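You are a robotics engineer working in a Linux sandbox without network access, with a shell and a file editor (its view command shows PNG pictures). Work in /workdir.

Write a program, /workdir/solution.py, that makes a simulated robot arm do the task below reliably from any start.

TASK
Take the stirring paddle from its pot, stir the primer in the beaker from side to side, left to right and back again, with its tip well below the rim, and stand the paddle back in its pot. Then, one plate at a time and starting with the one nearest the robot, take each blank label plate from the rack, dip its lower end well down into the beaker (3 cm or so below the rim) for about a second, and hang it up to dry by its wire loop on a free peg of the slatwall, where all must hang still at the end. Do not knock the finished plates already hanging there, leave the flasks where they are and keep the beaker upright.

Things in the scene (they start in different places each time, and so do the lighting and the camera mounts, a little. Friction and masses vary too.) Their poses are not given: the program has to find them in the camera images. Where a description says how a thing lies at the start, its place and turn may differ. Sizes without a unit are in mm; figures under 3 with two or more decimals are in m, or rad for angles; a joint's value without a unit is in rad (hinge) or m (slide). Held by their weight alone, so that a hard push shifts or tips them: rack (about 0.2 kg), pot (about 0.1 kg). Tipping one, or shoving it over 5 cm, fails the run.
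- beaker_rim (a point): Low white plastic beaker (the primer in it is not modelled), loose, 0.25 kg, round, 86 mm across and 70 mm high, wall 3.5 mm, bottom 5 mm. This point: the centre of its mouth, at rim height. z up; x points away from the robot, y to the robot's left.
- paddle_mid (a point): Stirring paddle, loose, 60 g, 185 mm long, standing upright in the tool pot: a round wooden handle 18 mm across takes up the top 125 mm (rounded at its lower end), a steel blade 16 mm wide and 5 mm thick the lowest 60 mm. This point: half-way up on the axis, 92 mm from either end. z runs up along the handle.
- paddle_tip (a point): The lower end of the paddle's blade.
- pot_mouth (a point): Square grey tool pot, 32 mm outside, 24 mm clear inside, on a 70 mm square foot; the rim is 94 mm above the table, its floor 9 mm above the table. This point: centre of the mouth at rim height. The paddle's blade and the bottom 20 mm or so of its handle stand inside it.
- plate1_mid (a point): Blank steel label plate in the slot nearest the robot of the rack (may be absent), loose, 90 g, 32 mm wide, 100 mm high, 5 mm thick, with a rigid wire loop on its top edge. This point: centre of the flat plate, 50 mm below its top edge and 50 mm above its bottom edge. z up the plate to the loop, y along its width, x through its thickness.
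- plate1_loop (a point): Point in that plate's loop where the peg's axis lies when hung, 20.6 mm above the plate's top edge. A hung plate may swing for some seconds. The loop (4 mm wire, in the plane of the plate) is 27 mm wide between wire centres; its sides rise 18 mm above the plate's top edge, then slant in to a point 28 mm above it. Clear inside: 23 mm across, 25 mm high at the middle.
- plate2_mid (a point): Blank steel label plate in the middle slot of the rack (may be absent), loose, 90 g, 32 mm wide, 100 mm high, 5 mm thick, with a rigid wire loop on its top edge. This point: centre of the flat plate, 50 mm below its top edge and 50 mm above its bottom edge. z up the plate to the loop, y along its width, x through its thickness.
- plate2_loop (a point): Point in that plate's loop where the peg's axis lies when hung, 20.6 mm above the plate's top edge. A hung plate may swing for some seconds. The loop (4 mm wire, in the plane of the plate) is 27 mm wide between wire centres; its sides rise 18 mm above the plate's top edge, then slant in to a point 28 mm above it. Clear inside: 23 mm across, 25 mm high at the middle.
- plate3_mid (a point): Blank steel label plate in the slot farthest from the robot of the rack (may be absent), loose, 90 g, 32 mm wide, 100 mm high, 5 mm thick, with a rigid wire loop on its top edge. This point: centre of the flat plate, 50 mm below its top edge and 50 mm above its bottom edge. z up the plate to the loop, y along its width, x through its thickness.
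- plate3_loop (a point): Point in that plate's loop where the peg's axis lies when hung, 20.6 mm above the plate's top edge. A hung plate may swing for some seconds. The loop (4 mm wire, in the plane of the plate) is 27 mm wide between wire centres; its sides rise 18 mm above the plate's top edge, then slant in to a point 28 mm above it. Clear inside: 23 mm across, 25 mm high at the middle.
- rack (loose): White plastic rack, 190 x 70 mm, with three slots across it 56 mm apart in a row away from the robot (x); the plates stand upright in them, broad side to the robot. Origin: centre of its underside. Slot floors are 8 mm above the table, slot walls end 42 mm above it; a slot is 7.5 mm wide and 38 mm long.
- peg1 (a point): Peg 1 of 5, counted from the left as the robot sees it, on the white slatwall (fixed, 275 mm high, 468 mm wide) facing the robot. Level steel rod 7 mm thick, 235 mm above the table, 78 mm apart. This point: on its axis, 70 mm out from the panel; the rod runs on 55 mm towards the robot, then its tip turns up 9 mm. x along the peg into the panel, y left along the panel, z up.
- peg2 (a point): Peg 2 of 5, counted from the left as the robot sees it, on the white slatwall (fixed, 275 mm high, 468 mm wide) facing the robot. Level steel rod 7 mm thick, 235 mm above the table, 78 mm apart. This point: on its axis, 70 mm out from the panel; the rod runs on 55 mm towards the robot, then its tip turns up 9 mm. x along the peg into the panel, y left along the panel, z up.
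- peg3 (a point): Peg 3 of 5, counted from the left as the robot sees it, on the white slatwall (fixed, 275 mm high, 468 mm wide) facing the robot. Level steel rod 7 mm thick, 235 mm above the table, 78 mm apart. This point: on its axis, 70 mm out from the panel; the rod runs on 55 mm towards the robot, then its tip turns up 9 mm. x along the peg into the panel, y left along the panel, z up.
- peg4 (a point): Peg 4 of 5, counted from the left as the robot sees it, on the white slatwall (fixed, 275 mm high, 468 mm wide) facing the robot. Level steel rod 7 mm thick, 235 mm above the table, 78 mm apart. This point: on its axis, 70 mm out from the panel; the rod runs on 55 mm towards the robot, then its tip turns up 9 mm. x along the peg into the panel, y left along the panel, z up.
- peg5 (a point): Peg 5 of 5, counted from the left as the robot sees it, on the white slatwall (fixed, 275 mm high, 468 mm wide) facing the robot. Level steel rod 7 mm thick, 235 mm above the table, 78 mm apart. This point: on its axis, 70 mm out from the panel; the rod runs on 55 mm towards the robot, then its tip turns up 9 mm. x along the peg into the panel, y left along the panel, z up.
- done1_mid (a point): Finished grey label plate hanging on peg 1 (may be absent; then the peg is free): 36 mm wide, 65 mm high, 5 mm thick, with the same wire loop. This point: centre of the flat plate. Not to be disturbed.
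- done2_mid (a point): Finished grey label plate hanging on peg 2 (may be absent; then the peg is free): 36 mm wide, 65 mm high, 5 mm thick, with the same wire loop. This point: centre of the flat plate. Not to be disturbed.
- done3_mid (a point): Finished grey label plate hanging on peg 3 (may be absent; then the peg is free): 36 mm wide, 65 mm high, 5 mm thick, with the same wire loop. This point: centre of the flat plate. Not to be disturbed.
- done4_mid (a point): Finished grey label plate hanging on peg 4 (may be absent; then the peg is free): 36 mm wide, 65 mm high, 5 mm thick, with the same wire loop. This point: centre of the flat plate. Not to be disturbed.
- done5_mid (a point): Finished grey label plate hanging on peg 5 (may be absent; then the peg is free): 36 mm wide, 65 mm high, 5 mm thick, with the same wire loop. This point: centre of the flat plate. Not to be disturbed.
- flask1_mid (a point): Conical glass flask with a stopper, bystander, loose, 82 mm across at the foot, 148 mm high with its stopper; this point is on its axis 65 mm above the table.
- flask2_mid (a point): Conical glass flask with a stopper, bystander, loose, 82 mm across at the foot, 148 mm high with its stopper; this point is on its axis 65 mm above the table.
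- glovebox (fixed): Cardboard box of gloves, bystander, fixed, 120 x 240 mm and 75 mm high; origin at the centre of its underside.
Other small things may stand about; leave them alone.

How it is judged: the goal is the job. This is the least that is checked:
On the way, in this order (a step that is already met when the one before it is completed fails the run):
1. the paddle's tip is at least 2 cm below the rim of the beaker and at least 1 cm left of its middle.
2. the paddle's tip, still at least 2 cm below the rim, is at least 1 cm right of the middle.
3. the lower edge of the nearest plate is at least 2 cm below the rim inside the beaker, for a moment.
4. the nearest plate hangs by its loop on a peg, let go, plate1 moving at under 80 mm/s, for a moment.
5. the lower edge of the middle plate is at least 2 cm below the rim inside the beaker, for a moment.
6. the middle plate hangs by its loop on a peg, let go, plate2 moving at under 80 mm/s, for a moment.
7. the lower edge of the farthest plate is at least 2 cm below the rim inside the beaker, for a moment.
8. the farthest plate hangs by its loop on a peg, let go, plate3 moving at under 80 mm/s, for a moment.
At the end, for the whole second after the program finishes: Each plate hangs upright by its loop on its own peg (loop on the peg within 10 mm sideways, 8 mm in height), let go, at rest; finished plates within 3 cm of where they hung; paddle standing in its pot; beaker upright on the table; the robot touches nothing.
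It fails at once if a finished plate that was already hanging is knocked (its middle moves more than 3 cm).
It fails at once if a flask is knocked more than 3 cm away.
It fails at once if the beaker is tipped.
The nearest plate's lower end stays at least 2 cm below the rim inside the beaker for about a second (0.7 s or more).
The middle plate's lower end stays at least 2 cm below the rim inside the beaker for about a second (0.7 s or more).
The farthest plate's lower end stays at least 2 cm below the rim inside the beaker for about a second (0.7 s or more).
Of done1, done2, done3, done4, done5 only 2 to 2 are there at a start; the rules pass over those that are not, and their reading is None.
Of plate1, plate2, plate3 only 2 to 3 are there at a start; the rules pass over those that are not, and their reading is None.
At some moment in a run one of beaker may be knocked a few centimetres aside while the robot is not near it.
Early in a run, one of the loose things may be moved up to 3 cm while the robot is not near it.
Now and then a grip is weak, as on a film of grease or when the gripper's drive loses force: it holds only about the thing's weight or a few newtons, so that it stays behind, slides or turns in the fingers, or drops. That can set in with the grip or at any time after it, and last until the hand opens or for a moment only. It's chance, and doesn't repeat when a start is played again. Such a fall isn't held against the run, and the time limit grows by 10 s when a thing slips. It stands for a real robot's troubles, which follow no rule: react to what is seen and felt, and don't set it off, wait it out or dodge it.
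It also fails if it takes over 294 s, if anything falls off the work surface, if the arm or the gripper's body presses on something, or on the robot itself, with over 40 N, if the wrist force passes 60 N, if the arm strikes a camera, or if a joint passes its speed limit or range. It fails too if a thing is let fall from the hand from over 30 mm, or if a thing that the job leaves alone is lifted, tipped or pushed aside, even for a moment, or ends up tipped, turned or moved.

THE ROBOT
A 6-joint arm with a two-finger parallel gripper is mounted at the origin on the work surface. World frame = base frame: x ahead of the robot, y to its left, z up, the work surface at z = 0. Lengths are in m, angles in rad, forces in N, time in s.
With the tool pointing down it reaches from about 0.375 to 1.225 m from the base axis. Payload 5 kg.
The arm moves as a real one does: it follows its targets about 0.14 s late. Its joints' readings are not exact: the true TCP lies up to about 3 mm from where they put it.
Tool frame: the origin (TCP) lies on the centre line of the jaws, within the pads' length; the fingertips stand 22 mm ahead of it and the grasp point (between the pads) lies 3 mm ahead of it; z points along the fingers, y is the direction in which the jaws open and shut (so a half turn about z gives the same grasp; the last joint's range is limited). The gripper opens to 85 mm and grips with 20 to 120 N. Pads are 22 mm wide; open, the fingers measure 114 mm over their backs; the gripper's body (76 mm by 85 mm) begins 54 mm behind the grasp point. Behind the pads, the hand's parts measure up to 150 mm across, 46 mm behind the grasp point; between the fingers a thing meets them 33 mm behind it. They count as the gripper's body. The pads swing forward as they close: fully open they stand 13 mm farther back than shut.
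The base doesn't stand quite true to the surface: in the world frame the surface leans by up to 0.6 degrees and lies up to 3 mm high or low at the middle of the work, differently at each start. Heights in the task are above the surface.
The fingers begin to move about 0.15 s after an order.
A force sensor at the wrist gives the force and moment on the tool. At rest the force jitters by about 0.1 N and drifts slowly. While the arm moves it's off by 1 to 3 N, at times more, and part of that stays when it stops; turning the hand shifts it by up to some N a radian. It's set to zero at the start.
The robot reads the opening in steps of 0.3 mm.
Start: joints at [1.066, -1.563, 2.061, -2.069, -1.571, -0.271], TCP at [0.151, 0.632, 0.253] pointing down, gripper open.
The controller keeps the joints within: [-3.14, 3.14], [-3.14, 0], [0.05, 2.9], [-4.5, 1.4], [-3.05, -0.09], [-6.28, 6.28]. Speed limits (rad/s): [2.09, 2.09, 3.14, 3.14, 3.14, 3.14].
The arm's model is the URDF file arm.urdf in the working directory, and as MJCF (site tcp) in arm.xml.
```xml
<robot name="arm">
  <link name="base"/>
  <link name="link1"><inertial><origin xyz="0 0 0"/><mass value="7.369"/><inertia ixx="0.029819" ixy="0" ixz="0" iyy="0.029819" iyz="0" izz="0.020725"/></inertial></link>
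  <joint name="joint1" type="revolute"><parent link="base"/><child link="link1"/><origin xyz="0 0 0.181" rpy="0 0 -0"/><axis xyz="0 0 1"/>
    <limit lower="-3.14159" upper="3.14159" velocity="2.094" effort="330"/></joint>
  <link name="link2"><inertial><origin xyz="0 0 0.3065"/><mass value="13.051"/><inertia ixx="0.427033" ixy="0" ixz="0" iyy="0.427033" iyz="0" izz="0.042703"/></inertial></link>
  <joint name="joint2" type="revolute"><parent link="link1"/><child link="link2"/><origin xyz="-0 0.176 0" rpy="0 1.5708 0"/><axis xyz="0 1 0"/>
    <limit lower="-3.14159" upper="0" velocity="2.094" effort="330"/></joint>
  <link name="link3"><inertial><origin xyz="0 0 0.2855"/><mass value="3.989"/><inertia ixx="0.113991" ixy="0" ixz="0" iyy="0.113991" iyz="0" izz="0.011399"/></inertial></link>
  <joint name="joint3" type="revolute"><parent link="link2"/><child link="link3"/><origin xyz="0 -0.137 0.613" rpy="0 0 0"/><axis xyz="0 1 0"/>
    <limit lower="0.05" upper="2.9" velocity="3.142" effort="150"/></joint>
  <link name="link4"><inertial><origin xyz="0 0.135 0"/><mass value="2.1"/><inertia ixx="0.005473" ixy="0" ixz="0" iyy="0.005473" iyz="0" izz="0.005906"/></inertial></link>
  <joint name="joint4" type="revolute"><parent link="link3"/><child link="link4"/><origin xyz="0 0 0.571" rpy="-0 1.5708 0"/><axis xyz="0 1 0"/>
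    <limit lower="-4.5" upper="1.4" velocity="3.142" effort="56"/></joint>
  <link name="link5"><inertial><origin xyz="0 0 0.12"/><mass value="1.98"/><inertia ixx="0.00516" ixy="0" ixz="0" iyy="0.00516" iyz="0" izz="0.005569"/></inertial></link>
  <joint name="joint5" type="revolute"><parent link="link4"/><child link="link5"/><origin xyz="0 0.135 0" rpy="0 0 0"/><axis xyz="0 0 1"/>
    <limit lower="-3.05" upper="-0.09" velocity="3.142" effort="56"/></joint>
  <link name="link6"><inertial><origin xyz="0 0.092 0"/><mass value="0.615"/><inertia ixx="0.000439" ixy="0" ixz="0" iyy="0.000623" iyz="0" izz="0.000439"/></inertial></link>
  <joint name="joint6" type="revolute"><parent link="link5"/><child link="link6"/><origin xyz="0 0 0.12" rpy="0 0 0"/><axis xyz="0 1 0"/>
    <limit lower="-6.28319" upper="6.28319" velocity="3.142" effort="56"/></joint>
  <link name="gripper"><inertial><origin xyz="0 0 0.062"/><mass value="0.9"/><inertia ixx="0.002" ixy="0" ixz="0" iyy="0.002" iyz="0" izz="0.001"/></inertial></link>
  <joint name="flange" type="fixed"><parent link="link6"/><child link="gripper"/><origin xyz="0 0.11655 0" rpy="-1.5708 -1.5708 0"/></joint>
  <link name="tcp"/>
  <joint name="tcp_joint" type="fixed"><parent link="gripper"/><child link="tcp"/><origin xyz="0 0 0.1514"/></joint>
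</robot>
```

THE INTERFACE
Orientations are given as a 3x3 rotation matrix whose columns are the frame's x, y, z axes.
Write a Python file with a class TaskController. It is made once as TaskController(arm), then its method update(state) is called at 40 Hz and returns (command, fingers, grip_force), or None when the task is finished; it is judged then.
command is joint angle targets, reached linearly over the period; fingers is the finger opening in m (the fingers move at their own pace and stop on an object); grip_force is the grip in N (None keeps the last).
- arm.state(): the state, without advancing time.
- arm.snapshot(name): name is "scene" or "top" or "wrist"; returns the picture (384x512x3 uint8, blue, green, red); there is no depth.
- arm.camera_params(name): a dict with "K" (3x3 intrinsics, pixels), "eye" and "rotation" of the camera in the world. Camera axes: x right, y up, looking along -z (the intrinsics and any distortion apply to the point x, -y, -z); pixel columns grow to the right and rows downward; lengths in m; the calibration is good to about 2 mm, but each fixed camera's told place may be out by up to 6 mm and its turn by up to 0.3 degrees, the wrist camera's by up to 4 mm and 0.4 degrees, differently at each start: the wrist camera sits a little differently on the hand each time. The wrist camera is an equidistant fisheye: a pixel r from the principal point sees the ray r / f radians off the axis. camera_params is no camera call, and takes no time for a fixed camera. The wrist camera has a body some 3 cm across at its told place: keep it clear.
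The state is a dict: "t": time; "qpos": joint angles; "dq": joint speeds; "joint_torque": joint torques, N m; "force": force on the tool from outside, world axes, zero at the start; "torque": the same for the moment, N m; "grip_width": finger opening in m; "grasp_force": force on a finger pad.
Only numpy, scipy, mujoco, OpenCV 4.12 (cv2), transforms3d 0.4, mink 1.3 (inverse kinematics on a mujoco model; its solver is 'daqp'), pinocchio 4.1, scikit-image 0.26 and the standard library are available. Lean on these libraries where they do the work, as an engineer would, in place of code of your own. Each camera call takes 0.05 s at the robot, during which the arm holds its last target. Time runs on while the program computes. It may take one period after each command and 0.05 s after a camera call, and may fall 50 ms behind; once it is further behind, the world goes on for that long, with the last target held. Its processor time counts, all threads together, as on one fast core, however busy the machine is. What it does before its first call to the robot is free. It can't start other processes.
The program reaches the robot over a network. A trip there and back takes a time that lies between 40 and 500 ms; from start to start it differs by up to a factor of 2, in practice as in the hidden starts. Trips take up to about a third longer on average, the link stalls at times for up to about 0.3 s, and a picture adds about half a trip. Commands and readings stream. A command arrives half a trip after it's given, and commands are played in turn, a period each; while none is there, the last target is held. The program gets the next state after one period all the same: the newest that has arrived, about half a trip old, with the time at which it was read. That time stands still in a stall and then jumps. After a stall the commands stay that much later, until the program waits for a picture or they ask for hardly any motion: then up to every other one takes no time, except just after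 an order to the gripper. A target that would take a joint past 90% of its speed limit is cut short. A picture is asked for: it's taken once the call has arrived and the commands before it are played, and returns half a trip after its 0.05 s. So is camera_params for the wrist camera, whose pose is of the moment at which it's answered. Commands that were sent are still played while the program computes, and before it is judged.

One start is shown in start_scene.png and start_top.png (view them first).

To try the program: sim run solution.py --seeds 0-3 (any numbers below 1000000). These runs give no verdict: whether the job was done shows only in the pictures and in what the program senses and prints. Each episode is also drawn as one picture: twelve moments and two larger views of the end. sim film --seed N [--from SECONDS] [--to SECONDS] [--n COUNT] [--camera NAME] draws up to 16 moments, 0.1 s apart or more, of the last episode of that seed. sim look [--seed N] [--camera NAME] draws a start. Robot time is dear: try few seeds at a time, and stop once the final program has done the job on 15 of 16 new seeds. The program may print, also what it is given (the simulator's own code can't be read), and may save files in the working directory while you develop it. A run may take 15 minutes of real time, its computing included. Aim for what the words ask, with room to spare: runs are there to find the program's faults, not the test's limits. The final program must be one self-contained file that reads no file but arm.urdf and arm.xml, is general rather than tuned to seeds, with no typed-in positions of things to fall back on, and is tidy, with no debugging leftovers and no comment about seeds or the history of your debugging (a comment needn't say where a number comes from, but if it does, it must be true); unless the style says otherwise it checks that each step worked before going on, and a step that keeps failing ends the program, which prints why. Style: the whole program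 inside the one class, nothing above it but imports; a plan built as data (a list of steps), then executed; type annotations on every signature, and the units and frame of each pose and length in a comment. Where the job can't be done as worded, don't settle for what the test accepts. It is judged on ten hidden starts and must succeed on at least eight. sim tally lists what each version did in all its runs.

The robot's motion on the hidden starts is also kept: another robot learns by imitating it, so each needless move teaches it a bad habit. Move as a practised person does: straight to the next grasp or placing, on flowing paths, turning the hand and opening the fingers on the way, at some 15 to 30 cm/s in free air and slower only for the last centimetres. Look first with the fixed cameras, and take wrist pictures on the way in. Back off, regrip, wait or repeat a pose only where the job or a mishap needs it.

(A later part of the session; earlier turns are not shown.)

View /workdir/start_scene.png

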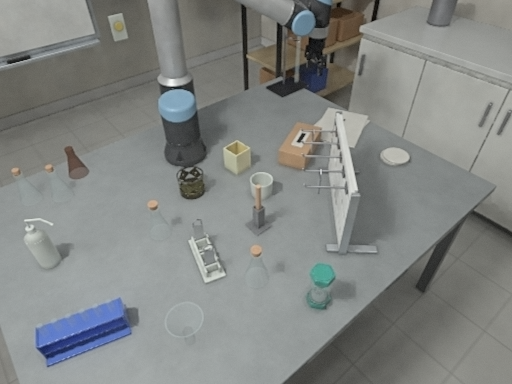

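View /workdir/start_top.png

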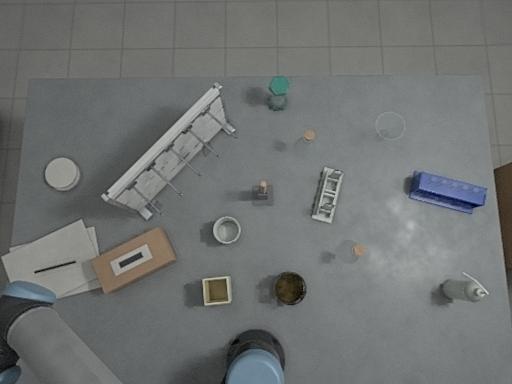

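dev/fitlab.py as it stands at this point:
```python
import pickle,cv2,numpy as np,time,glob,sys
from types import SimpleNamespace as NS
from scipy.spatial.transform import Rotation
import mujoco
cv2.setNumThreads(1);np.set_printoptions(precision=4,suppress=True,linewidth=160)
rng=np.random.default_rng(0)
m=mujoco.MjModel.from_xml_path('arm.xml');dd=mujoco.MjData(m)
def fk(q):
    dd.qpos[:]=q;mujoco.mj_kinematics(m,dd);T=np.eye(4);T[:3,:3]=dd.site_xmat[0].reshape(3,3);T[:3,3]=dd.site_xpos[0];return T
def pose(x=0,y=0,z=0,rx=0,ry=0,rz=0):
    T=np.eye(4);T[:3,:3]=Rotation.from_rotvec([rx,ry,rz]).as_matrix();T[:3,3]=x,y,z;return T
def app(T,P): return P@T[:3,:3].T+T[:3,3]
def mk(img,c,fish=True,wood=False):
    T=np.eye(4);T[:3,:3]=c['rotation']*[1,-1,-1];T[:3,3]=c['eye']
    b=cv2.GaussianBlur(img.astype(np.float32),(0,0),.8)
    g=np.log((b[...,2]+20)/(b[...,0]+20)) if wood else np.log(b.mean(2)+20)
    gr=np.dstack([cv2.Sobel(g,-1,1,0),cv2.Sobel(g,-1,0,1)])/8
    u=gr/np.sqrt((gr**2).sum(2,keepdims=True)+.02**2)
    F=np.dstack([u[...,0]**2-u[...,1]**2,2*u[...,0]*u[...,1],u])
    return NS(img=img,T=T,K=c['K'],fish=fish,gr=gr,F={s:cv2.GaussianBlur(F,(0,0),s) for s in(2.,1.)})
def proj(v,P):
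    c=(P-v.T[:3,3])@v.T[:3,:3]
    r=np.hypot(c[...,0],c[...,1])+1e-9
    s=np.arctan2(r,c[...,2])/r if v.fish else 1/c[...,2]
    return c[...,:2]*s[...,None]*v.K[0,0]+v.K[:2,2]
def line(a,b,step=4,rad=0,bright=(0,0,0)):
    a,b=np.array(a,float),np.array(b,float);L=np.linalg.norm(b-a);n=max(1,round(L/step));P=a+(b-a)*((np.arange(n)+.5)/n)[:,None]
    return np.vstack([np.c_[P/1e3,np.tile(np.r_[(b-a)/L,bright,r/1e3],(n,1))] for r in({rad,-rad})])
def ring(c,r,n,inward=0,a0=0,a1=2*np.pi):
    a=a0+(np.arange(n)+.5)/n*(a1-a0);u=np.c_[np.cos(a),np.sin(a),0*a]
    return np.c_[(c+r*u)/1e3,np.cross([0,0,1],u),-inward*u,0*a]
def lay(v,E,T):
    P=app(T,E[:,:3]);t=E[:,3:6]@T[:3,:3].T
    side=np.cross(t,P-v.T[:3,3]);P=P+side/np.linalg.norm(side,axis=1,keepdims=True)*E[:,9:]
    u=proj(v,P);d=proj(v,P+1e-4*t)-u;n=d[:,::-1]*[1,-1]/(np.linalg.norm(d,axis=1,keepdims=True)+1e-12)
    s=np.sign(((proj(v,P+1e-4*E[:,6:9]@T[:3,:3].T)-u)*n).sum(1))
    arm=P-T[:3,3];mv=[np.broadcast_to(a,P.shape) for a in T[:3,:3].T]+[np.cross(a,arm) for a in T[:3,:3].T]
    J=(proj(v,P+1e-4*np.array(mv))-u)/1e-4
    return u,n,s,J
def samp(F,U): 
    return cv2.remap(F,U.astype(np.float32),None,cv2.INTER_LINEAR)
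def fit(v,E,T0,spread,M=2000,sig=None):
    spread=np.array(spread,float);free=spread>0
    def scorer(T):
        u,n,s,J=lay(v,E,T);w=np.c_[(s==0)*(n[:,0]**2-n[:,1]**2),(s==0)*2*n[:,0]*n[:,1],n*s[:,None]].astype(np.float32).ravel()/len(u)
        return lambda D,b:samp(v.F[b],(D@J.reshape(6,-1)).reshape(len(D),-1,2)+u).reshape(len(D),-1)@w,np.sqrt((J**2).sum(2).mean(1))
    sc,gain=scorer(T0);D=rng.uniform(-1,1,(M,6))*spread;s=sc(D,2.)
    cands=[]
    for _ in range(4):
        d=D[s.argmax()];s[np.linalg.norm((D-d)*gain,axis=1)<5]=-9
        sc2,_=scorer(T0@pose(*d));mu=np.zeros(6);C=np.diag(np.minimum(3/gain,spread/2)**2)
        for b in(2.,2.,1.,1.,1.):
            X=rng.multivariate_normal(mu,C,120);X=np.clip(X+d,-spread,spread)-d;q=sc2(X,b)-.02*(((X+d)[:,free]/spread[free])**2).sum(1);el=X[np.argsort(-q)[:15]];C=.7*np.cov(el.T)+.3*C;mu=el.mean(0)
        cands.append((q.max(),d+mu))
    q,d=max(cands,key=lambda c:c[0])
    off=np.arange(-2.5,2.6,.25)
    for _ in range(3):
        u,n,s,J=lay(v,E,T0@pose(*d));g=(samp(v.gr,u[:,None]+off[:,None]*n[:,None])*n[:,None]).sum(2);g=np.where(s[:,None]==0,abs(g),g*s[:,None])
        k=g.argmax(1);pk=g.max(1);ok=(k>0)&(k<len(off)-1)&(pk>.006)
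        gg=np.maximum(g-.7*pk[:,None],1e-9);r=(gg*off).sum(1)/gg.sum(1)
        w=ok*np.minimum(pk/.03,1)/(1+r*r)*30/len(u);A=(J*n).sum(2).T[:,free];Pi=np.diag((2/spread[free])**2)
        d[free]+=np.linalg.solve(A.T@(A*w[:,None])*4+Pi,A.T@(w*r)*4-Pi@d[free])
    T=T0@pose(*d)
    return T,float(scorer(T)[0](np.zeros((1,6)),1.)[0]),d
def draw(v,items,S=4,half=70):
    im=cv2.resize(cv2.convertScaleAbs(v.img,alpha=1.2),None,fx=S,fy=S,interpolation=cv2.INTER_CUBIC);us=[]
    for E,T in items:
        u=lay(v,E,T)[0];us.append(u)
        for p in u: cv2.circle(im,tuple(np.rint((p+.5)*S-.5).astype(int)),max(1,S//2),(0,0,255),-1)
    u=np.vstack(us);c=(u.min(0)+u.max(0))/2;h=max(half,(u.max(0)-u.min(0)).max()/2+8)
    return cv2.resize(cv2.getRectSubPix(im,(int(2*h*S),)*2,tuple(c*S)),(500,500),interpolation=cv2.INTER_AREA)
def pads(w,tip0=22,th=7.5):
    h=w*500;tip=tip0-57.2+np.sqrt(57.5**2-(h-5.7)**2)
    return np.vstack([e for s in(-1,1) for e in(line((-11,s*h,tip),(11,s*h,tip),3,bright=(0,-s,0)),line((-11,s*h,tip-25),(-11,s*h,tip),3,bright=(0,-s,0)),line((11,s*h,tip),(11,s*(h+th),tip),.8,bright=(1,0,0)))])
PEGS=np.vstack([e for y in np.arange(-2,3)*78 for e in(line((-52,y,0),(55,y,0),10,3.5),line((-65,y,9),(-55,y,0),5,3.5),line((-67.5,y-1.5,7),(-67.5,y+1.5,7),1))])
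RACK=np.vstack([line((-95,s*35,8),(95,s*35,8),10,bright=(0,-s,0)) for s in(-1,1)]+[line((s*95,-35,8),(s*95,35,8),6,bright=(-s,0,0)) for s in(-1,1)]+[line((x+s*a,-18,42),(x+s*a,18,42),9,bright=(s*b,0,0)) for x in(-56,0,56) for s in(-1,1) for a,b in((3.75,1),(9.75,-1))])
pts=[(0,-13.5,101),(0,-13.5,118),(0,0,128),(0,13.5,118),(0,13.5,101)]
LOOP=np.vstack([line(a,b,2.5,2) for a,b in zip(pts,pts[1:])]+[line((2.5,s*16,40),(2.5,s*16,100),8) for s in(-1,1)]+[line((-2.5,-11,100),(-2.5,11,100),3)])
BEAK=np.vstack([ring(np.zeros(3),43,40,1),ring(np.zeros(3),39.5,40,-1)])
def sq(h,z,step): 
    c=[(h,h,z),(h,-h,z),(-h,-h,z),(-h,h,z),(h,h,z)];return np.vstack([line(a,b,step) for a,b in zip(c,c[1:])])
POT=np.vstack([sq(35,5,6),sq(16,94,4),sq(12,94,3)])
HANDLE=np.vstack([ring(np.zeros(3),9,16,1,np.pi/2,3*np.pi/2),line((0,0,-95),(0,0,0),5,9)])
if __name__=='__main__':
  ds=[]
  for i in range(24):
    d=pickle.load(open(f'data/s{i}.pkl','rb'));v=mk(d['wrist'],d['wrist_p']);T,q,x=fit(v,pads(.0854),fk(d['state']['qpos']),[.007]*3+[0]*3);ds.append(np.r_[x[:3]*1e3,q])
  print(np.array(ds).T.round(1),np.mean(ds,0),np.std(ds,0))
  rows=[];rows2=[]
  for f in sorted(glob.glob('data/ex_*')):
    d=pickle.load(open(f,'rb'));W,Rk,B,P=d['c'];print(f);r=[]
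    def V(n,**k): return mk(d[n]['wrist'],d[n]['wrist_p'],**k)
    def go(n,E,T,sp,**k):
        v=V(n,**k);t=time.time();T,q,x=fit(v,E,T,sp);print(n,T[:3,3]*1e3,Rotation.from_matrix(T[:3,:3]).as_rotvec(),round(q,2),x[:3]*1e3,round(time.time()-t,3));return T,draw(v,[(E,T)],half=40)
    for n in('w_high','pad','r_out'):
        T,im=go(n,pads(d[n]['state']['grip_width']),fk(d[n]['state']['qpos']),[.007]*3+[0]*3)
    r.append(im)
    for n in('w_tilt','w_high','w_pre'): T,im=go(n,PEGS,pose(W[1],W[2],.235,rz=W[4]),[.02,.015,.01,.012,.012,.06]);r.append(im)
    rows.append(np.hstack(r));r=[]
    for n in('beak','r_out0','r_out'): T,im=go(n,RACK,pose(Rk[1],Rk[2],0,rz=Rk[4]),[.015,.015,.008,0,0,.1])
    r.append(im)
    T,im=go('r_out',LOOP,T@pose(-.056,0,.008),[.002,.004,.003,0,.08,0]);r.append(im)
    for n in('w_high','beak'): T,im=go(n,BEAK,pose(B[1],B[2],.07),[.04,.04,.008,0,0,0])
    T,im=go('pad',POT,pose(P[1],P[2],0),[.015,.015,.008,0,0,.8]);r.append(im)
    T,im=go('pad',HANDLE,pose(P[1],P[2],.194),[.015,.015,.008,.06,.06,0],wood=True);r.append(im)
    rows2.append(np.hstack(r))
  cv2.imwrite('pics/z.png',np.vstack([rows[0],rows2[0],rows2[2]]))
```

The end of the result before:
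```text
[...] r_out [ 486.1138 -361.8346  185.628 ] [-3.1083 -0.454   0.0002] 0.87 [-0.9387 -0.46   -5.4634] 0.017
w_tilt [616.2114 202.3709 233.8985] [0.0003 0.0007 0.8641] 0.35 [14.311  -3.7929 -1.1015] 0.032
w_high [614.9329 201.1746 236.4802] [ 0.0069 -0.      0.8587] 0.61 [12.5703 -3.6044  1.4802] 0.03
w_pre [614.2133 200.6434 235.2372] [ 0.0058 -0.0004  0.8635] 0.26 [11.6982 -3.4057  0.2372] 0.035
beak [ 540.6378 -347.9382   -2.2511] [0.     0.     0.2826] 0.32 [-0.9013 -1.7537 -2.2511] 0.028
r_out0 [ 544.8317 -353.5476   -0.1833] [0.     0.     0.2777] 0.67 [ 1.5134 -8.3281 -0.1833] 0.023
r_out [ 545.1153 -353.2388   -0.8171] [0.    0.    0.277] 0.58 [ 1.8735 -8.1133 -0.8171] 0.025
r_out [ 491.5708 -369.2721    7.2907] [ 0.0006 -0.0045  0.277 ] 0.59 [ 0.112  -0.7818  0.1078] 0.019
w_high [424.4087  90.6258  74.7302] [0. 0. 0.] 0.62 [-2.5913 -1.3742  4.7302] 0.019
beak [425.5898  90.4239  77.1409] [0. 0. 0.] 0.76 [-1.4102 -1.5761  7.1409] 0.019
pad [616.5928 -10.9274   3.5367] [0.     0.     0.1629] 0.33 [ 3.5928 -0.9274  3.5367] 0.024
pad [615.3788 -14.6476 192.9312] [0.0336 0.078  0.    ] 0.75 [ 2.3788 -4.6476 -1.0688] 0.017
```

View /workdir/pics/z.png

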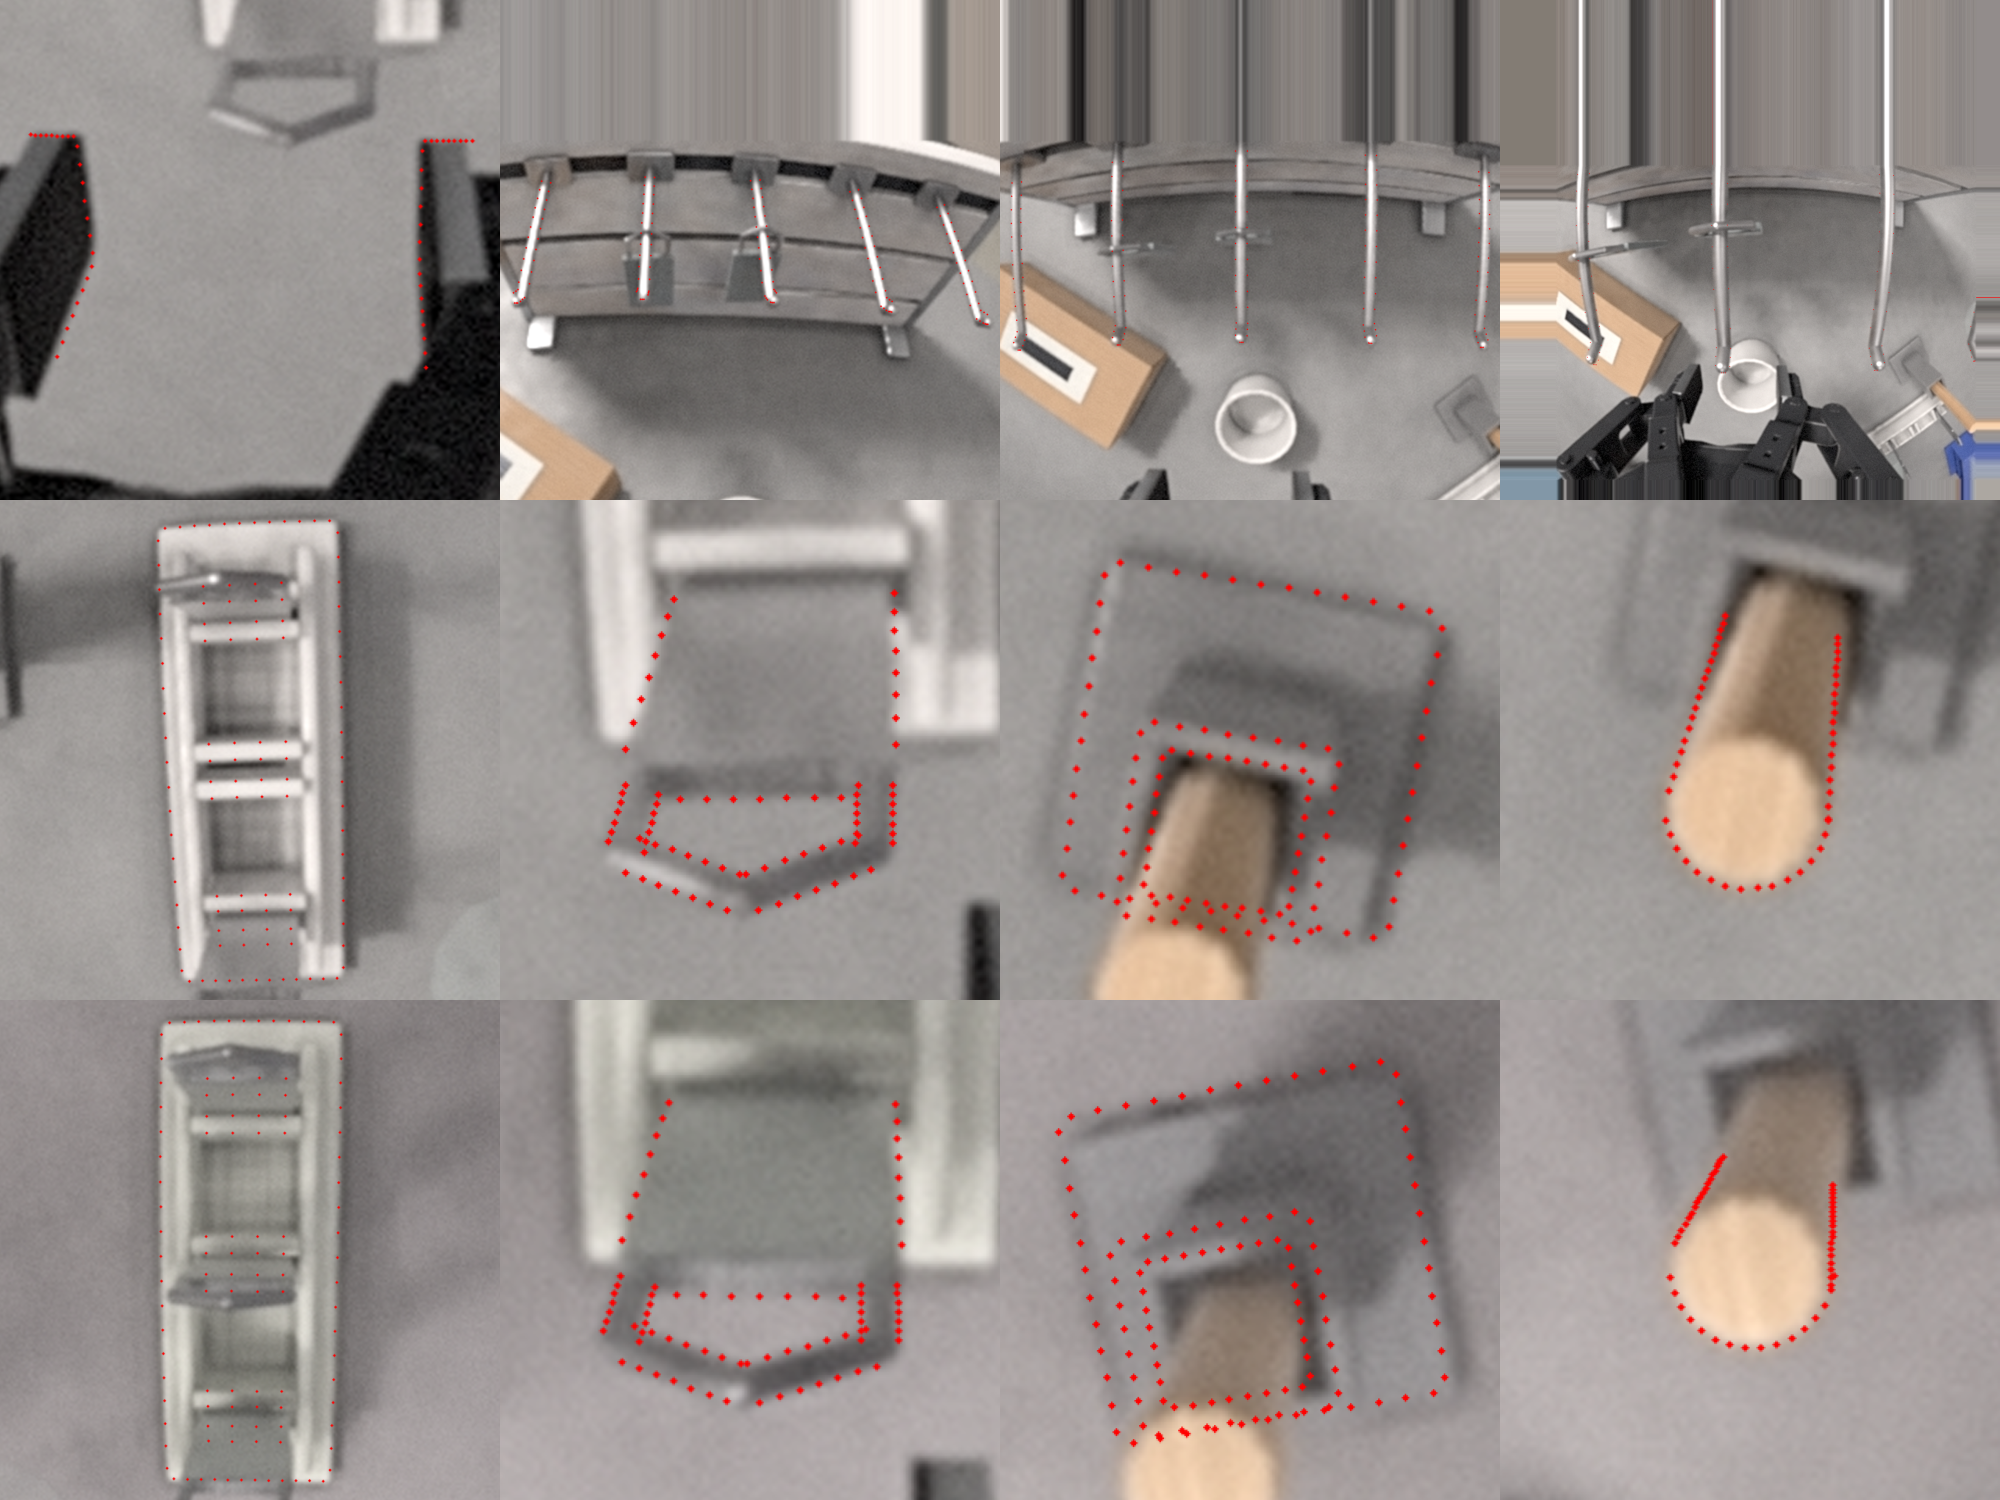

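```bash
cd /workdir; python - <<'E'
s=open('dev/fitlab.py').read()
s=s.replace("    return NS(img=img","    g=(b[...,2]-b[...,0])/100 if wood else b.mean(2)/130;gr=np.dstack([cv2.Sobel(g,-1,1,0),cv2.Sobel(g,-1,0,1)])/8\n    return NS(img=img")
open('dev/fitlab.py','w').write(s)
E
python dev/fitlab.py | head -20
cat > dev/t.py <<'E'
from fitlab import *
ims=[]
for i in (0,1,5,9,12,17,18,23):
    d=pickle.load(open(f'data/s{i}.pkl','rb'));v=mk(d['wrist'],d['wrist_p']);E=pads(.0854);T,q,x=fit(v,E,fk(d['state']['qpos']),[.007]*3+[0]*3)
    ims.append(np.hstack([draw(v,[(e,T)],S=6,half=40) for e in np.split(E,2)]))
cv2.imwrite('pics/z.png',np.vstack([np.hstack(ims[j:j+2]) for j in range(0,6,2)]))
E
python dev/t.py
```

View /workdir/pics/z.png

```text
[[-2.3 -7.3 -3.5 -0.5 -0.2  2.2 -0.8 -0.8 -1.5 -6.6 -3.  -3.8 -0.8  0.7 -2.3  0.2 -2.9  1.8 -2.9 -1.1 -0.6  0.3 -2.3 -1.3]
 [-0.9 -0.4  2.3  1.8  1.8  2.6  0.7  3.1  0.4 -1.1 -0.7  2.8  3.8  1.5  2.6 -1.9  1.1  1.   2.3 -0.4  2.   1.9  2.2  2.2]
 [-2.8  3.9 -1.6 -3.6  0.9 -0.  -3.  -5.  -2.9  7.3 -0.8 -1.1 -3.4 -4.4 -2.8 -4.9 -3.9 -3.9 -4.8 -3.1 -3.6 -2.6 -0.8 -5.1]
 [ 0.8  0.7  0.8  0.8  0.9  0.7  0.9  0.9  0.8  0.8  0.9  0.8  0.8  0.7  0.7  0.9  0.9  0.7  0.8  0.9  0.9  0.9  0.7  0.7]] [-1.6389  1.2821 -2.1718  0.7961] [2.2039 1.4702 2.8651 0.0761]
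data/ex_1799217225091.pkl
w_high [515.4391  92.8844 363.3699] [-2.9711 -1.018  -0.0026] 0.86 [-2.4965  2.8835 -3.4643] 0.016
pad [ 589.1026 -180.3952  273.2041] [-3.1416 -0.0008  0.0001] 0.92 [-2.8317  2.5736 -3.2133] 0.016
r_out [ 480.3009 -284.5296  182.7235] [-3.1128  0.4227  0.0004] 0.92 [-2.935   2.4351 -2.5031] 0.016
w_tilt [604.8829 163.6997 234.7739] [0.0003 0.0003 0.6472] 0.64 [11.302  -1.5567 -0.2261] 0.031
w_high [599.9799 160.5039 234.847 ] [0.0094 0.0006 0.6527] 0.56 [ 5.4692 -1.0752 -0.153 ] 0.032
w_pre [598.2286 160.3877 235.13  ] [0.0031 0.0009 0.6563] 0.33 [ 4.0145 -0.0932  0.13  ] 0.035
beak [ 526.6471 -297.8348   -4.7923] [ 0.     0.    -0.251] 0.62 [-10.9856  -2.869   -4.7923] 0.024
r_out0 [ 529.8667 -299.4889   -5.1374] [ 0.      0.     -0.2462] 0.82 [-7.4415 -3.6043 -5.1374] 0.026
r_out [ 529.4443 -298.8921   -4.4924] [ 0.      0.     -0.2459] 0.73 [-8.0078 -3.1419 -4.4924] 0.026
r_out [ 475.2708 -286.5204    3.331 ] [-0.0015 -0.0123 -0.2458] 0.52 [ 0.4444 -1.1852 -0.1766] 0.024
w_high [448.1025  44.9843  71.486 ] [0. 0. 0.] 0.63 [0.1025 0.9843 1.486 ] 0.024
beak [446.612   44.3428  73.8407] [0. 0. 0.] 0.76 [-1.388   0.3428  3.8407] 0.027
pad [ 617.2403 -182.4443    1.8435] [ 0.      0.     -0.1553] 0.31 [-4.7597 -4.4443  1.8435] 0.028
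pad [ 615.694  -181.2301  188.342 ] [-0.0037 -0.0393  0.    ] 0.75 [-6.306  -3.2301 -5.658 ] 0.02
data/ex_1799217225252.pkl
```

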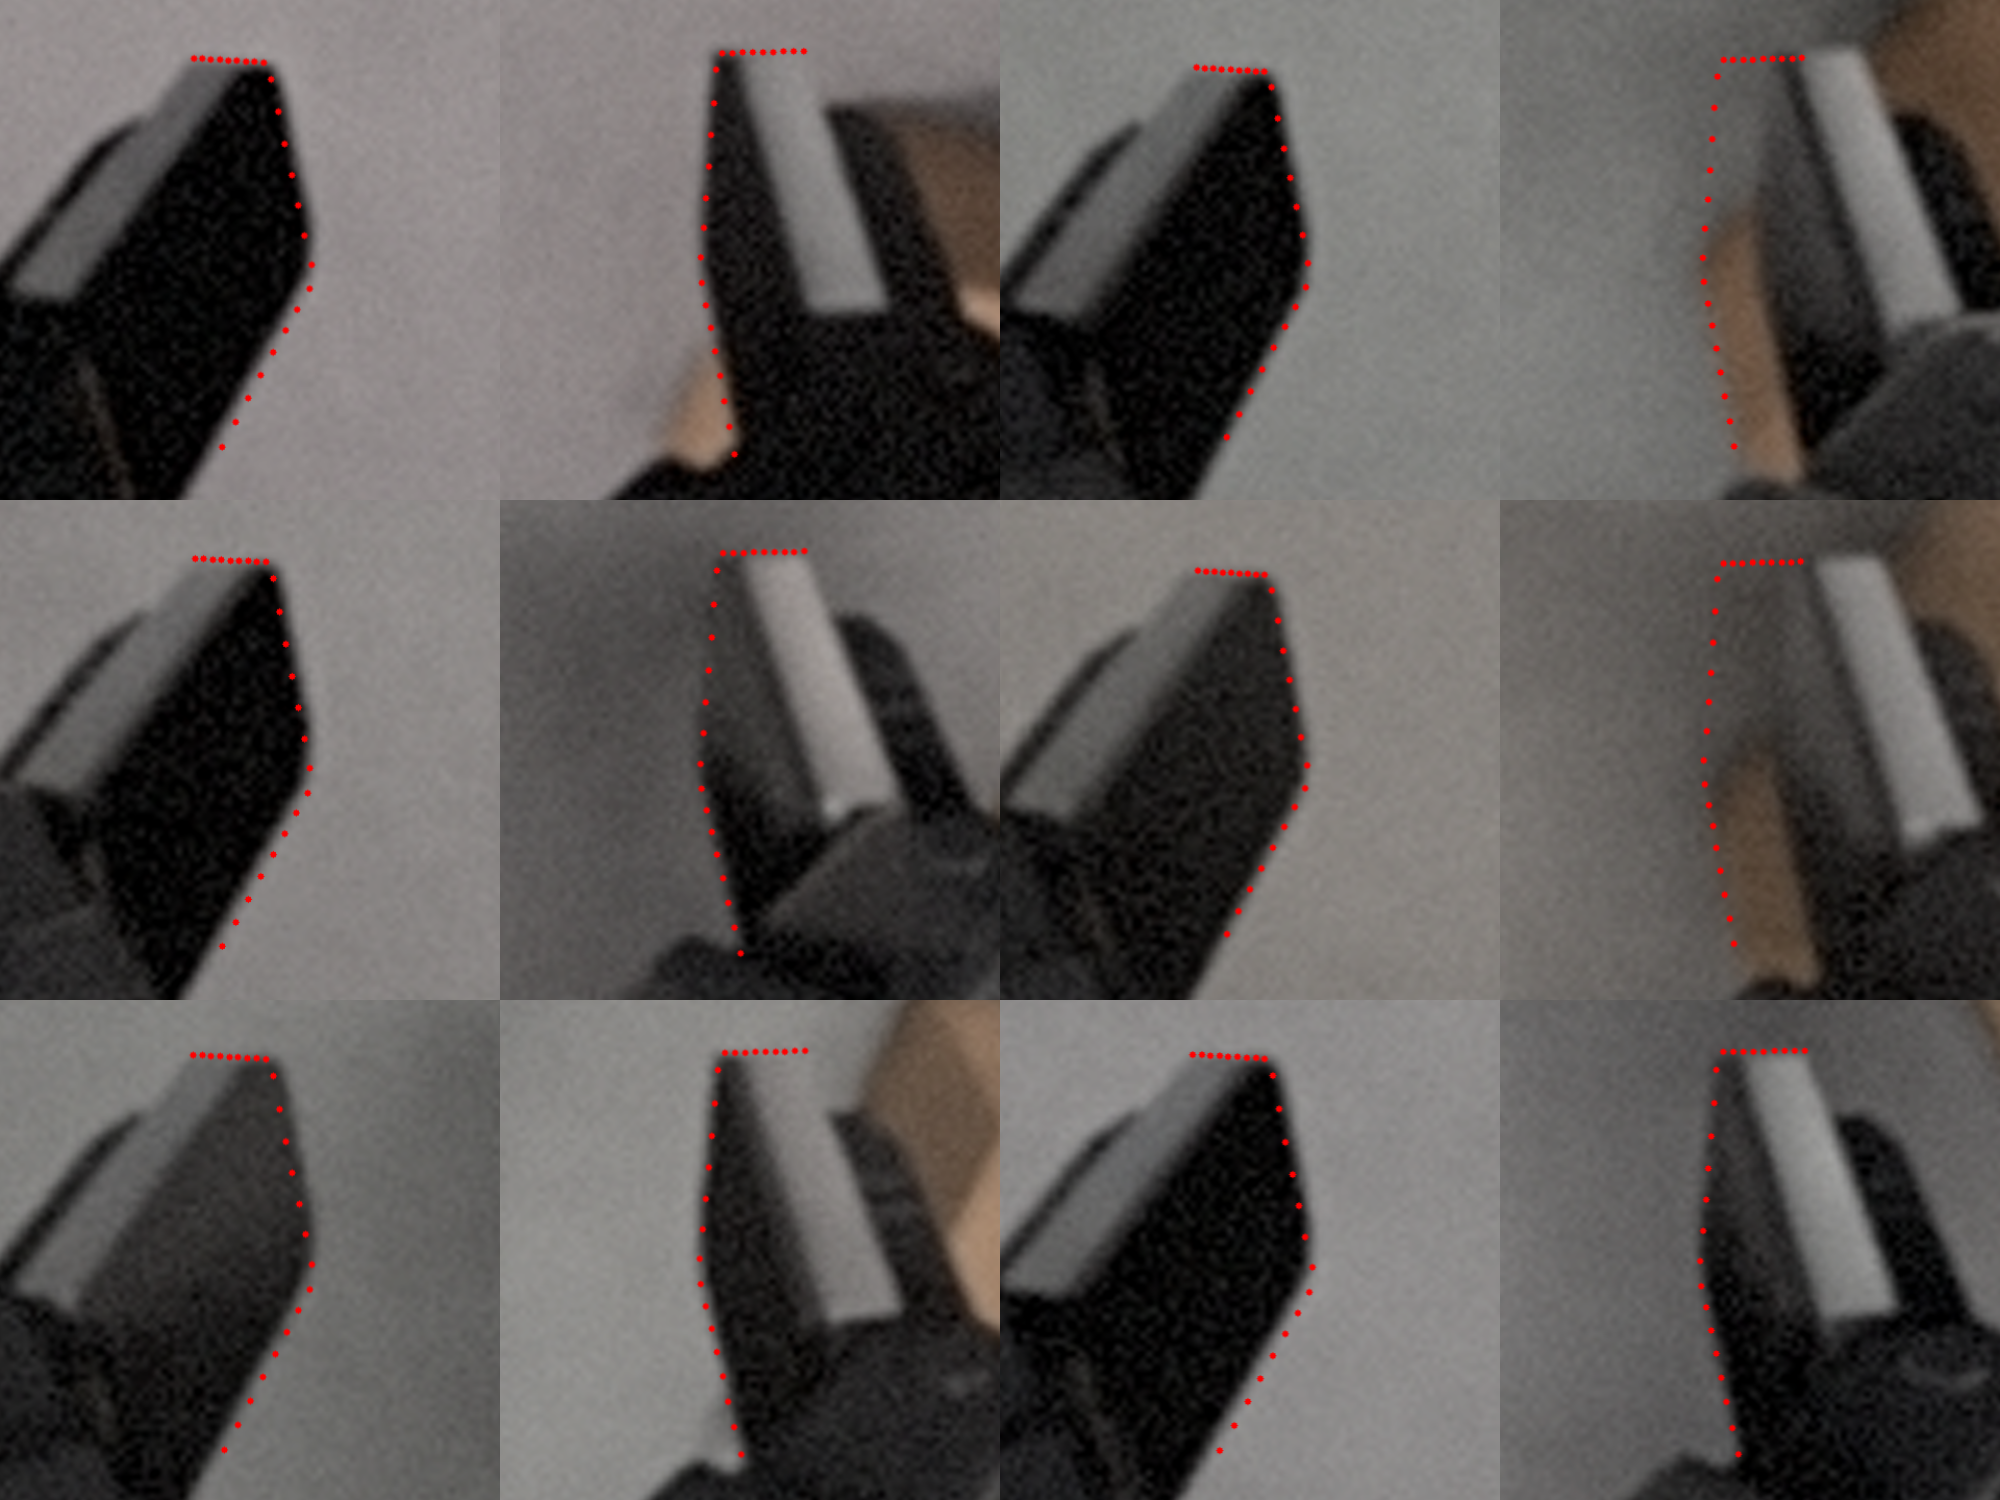

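```bash
cd /workdir; python - <<'E'
s=open('dev/fitlab.py').read()
s=s.replace("th=7.5):\n    h=w*500;","th=7):\n    h=w*500+.7;")
s=s.replace(".8,bright=(1,0,0)))",".8),line((11,s*(h+1.3),tip-30),(11,s*(h+1.3),tip),3,bright=(0,s,0)),line((11,s*(h+th),tip-30),(11,s*(h+th),tip-12),3,bright=(0,-s,0)))")
open('dev/fitlab.py','w').write(s)
E
python dev/fitlab.py | grep -A3 -E '^\[\[|^data'; python dev/t.py
```

View /workdir/pics/z.png

```text
[[-2.9 -3.6 -4.1 -1.  -0.7  1.3 -1.4 -1.2 -2.  -1.4 -3.8 -4.4 -1.2  0.4 -2.8 -0.3 -3.1  1.1 -3.2 -1.9 -0.9  0.  -2.9 -1.7]
 [-1.3  3.   1.8  1.5  1.6  2.5  0.3  2.7 -0.1  3.2 -1.   2.4  3.3  1.1  2.4 -2.3  0.6  0.7  1.9 -0.8  1.6  1.4  1.9  1.7]
 [-1.1 -1.  -0.3 -2.1  2.6  1.9 -1.2 -3.6 -1.5 -0.8  1.2  0.6 -2.3 -3.2 -1.4 -3.6 -3.2 -2.2 -3.4 -1.1 -2.4 -1.6  1.4 -4.1]
 [ 0.8  0.8  0.8  0.8  0.8  0.8  0.8  0.9  0.8  0.8  0.8  0.8  0.8  0.8  0.8  0.8  0.8  0.9  0.8  0.8  0.8  0.8  0.8  0.8]] [-1.753   1.2563 -1.3465  0.8127] [1.5616 1.449  1.8072 0.0246]
data/ex_1799217225091.pkl
w_high [513.6122  91.9002 359.3598] [-2.9711 -1.018  -0.0026] 0.78 [-4.5505  2.5421  0.5422] 0.03
pad [ 587.1264 -179.9486  269.2697] [-3.1416 -0.0008  0.0001] 0.88 [-4.8074  2.1262  0.7211] 0.024
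r_out [ 479.0063 -283.6062  179.6976] [-3.1128  0.4227  0.0004] 0.87 [-4.428   1.891   0.5233] 0.021
--
data/ex_1799217225252.pkl
w_high [539.048  140.4492 361.6106] [-2.991  -0.9582 -0.0026] 0.86 [-3.6122  2.9018 -1.726 ] 0.022
pad [546.4981 -39.8638 272.2489] [-3.1416 -0.0017  0.0001] 0.82 [-3.4822  3.1149 -2.2275] 0.021
r_out [ 520.6394 -236.5413  181.7653] [-3.1389 -0.1257  0.0003] 0.86 [-3.5632  2.814  -1.599 ] 0.022
--
data/ex_1799217227838.pkl
w_high [535.471  116.551  360.7077] [-2.8545 -1.3096 -0.0022] 0.86 [-3.1748 -1.1945 -0.8192] 0.023
pad [579.9374  -8.7467 271.2958] [-3.1416 -0.0023  0.0001] 0.78 [-2.9848 -1.103  -1.2817] 0.025
r_out [ 483.7498 -361.6654  180.9627] [-3.1083 -0.454   0.0002] 0.86 [-3.1551 -1.297  -0.7977] 0.024
```

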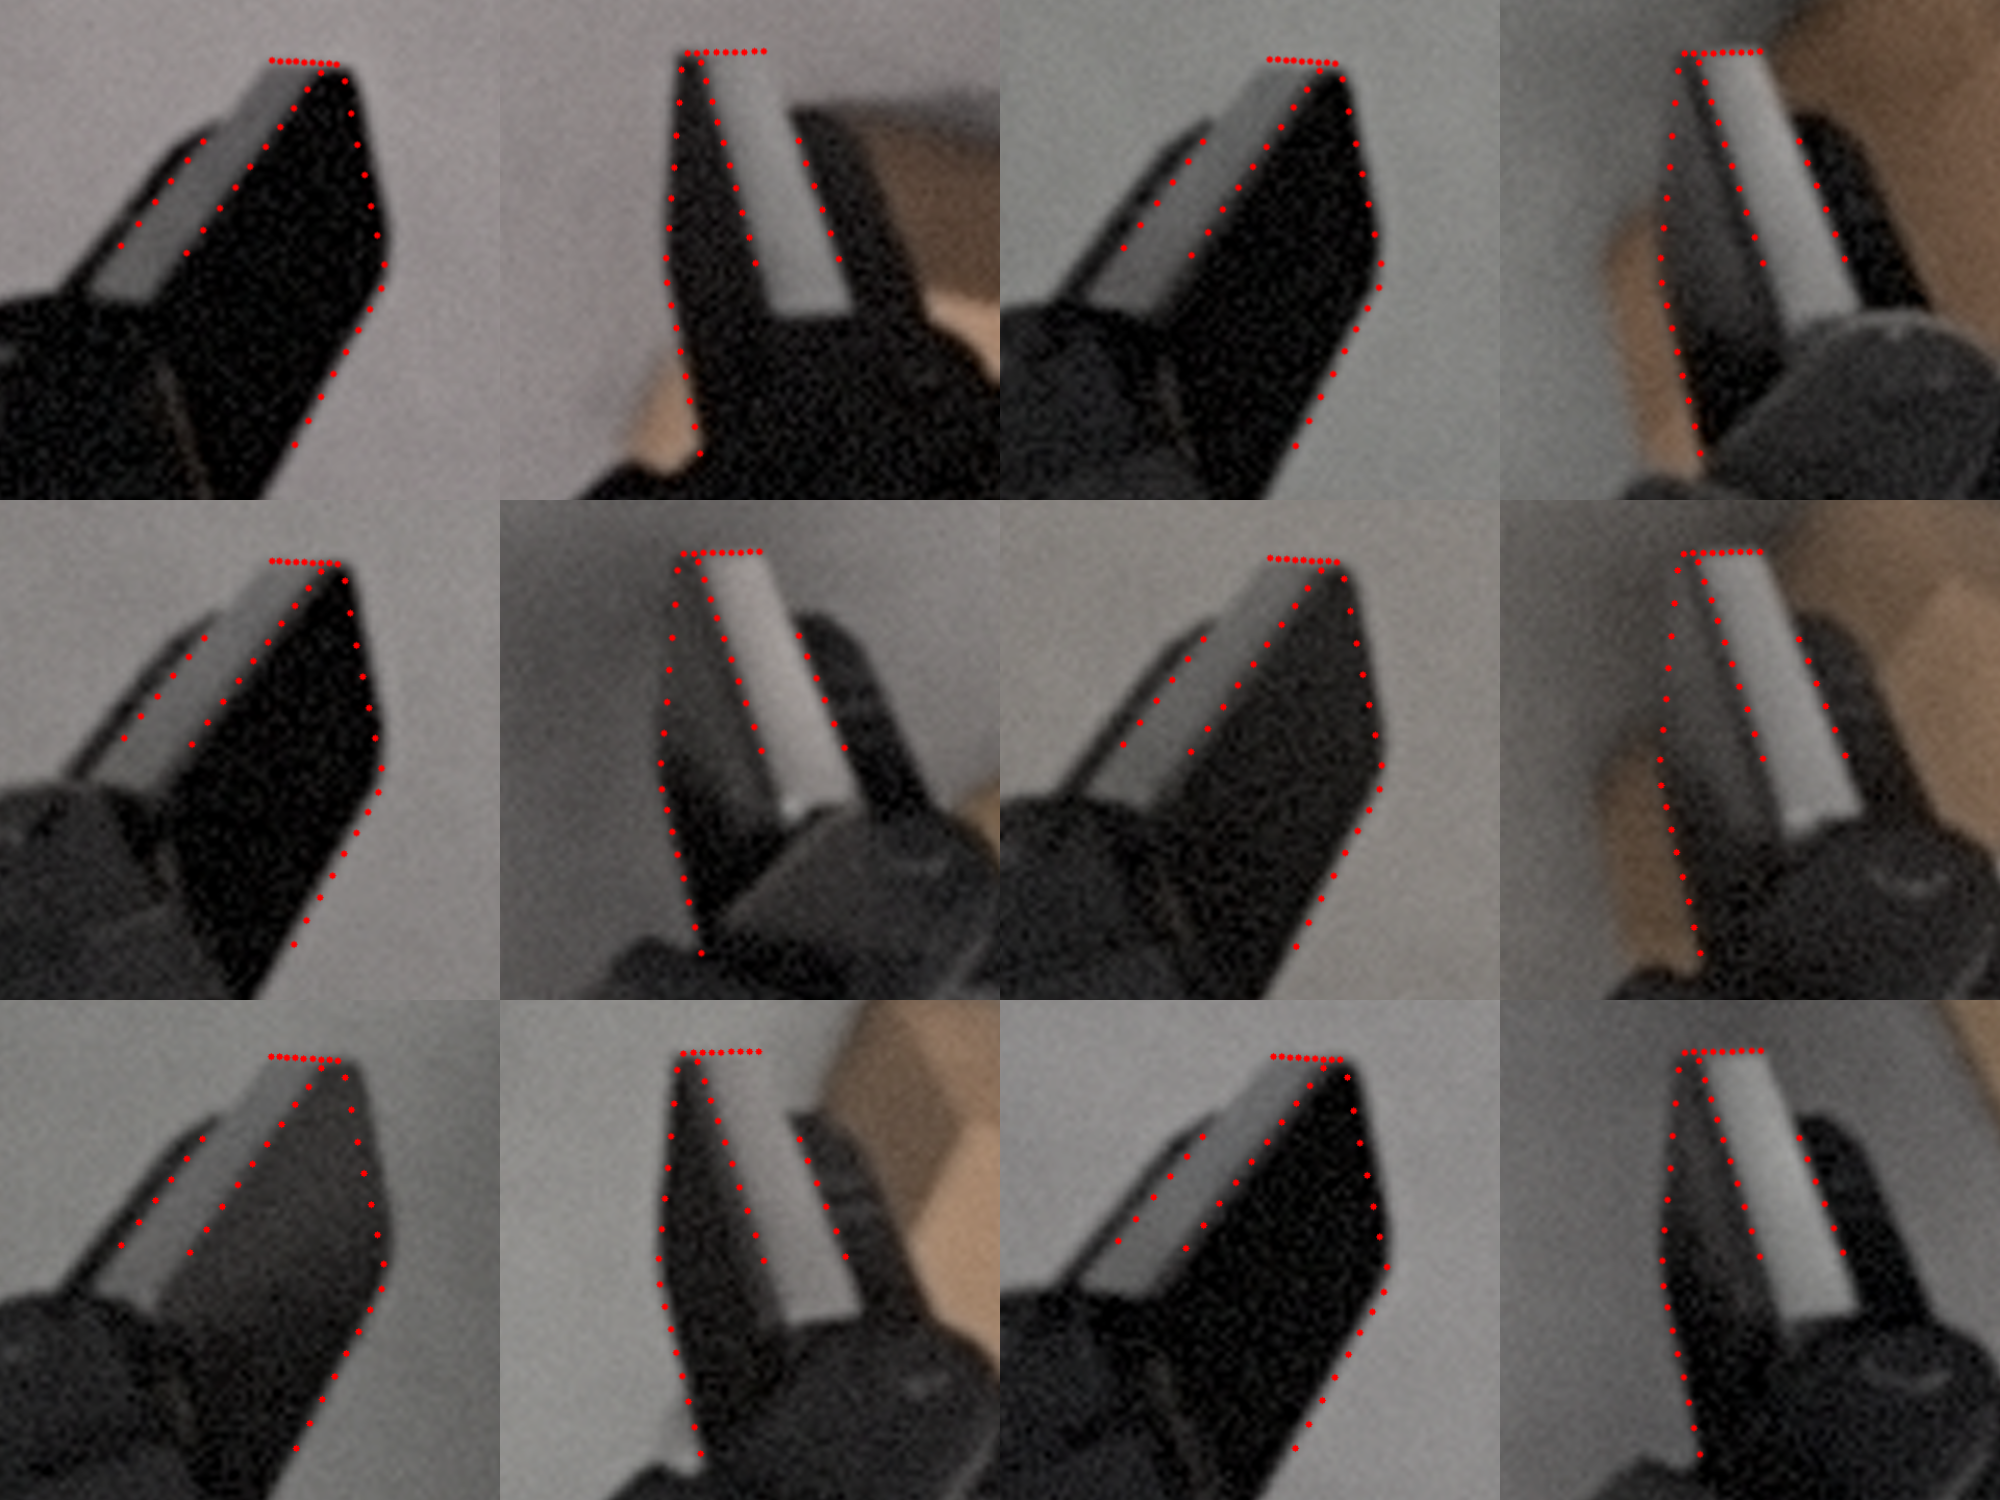

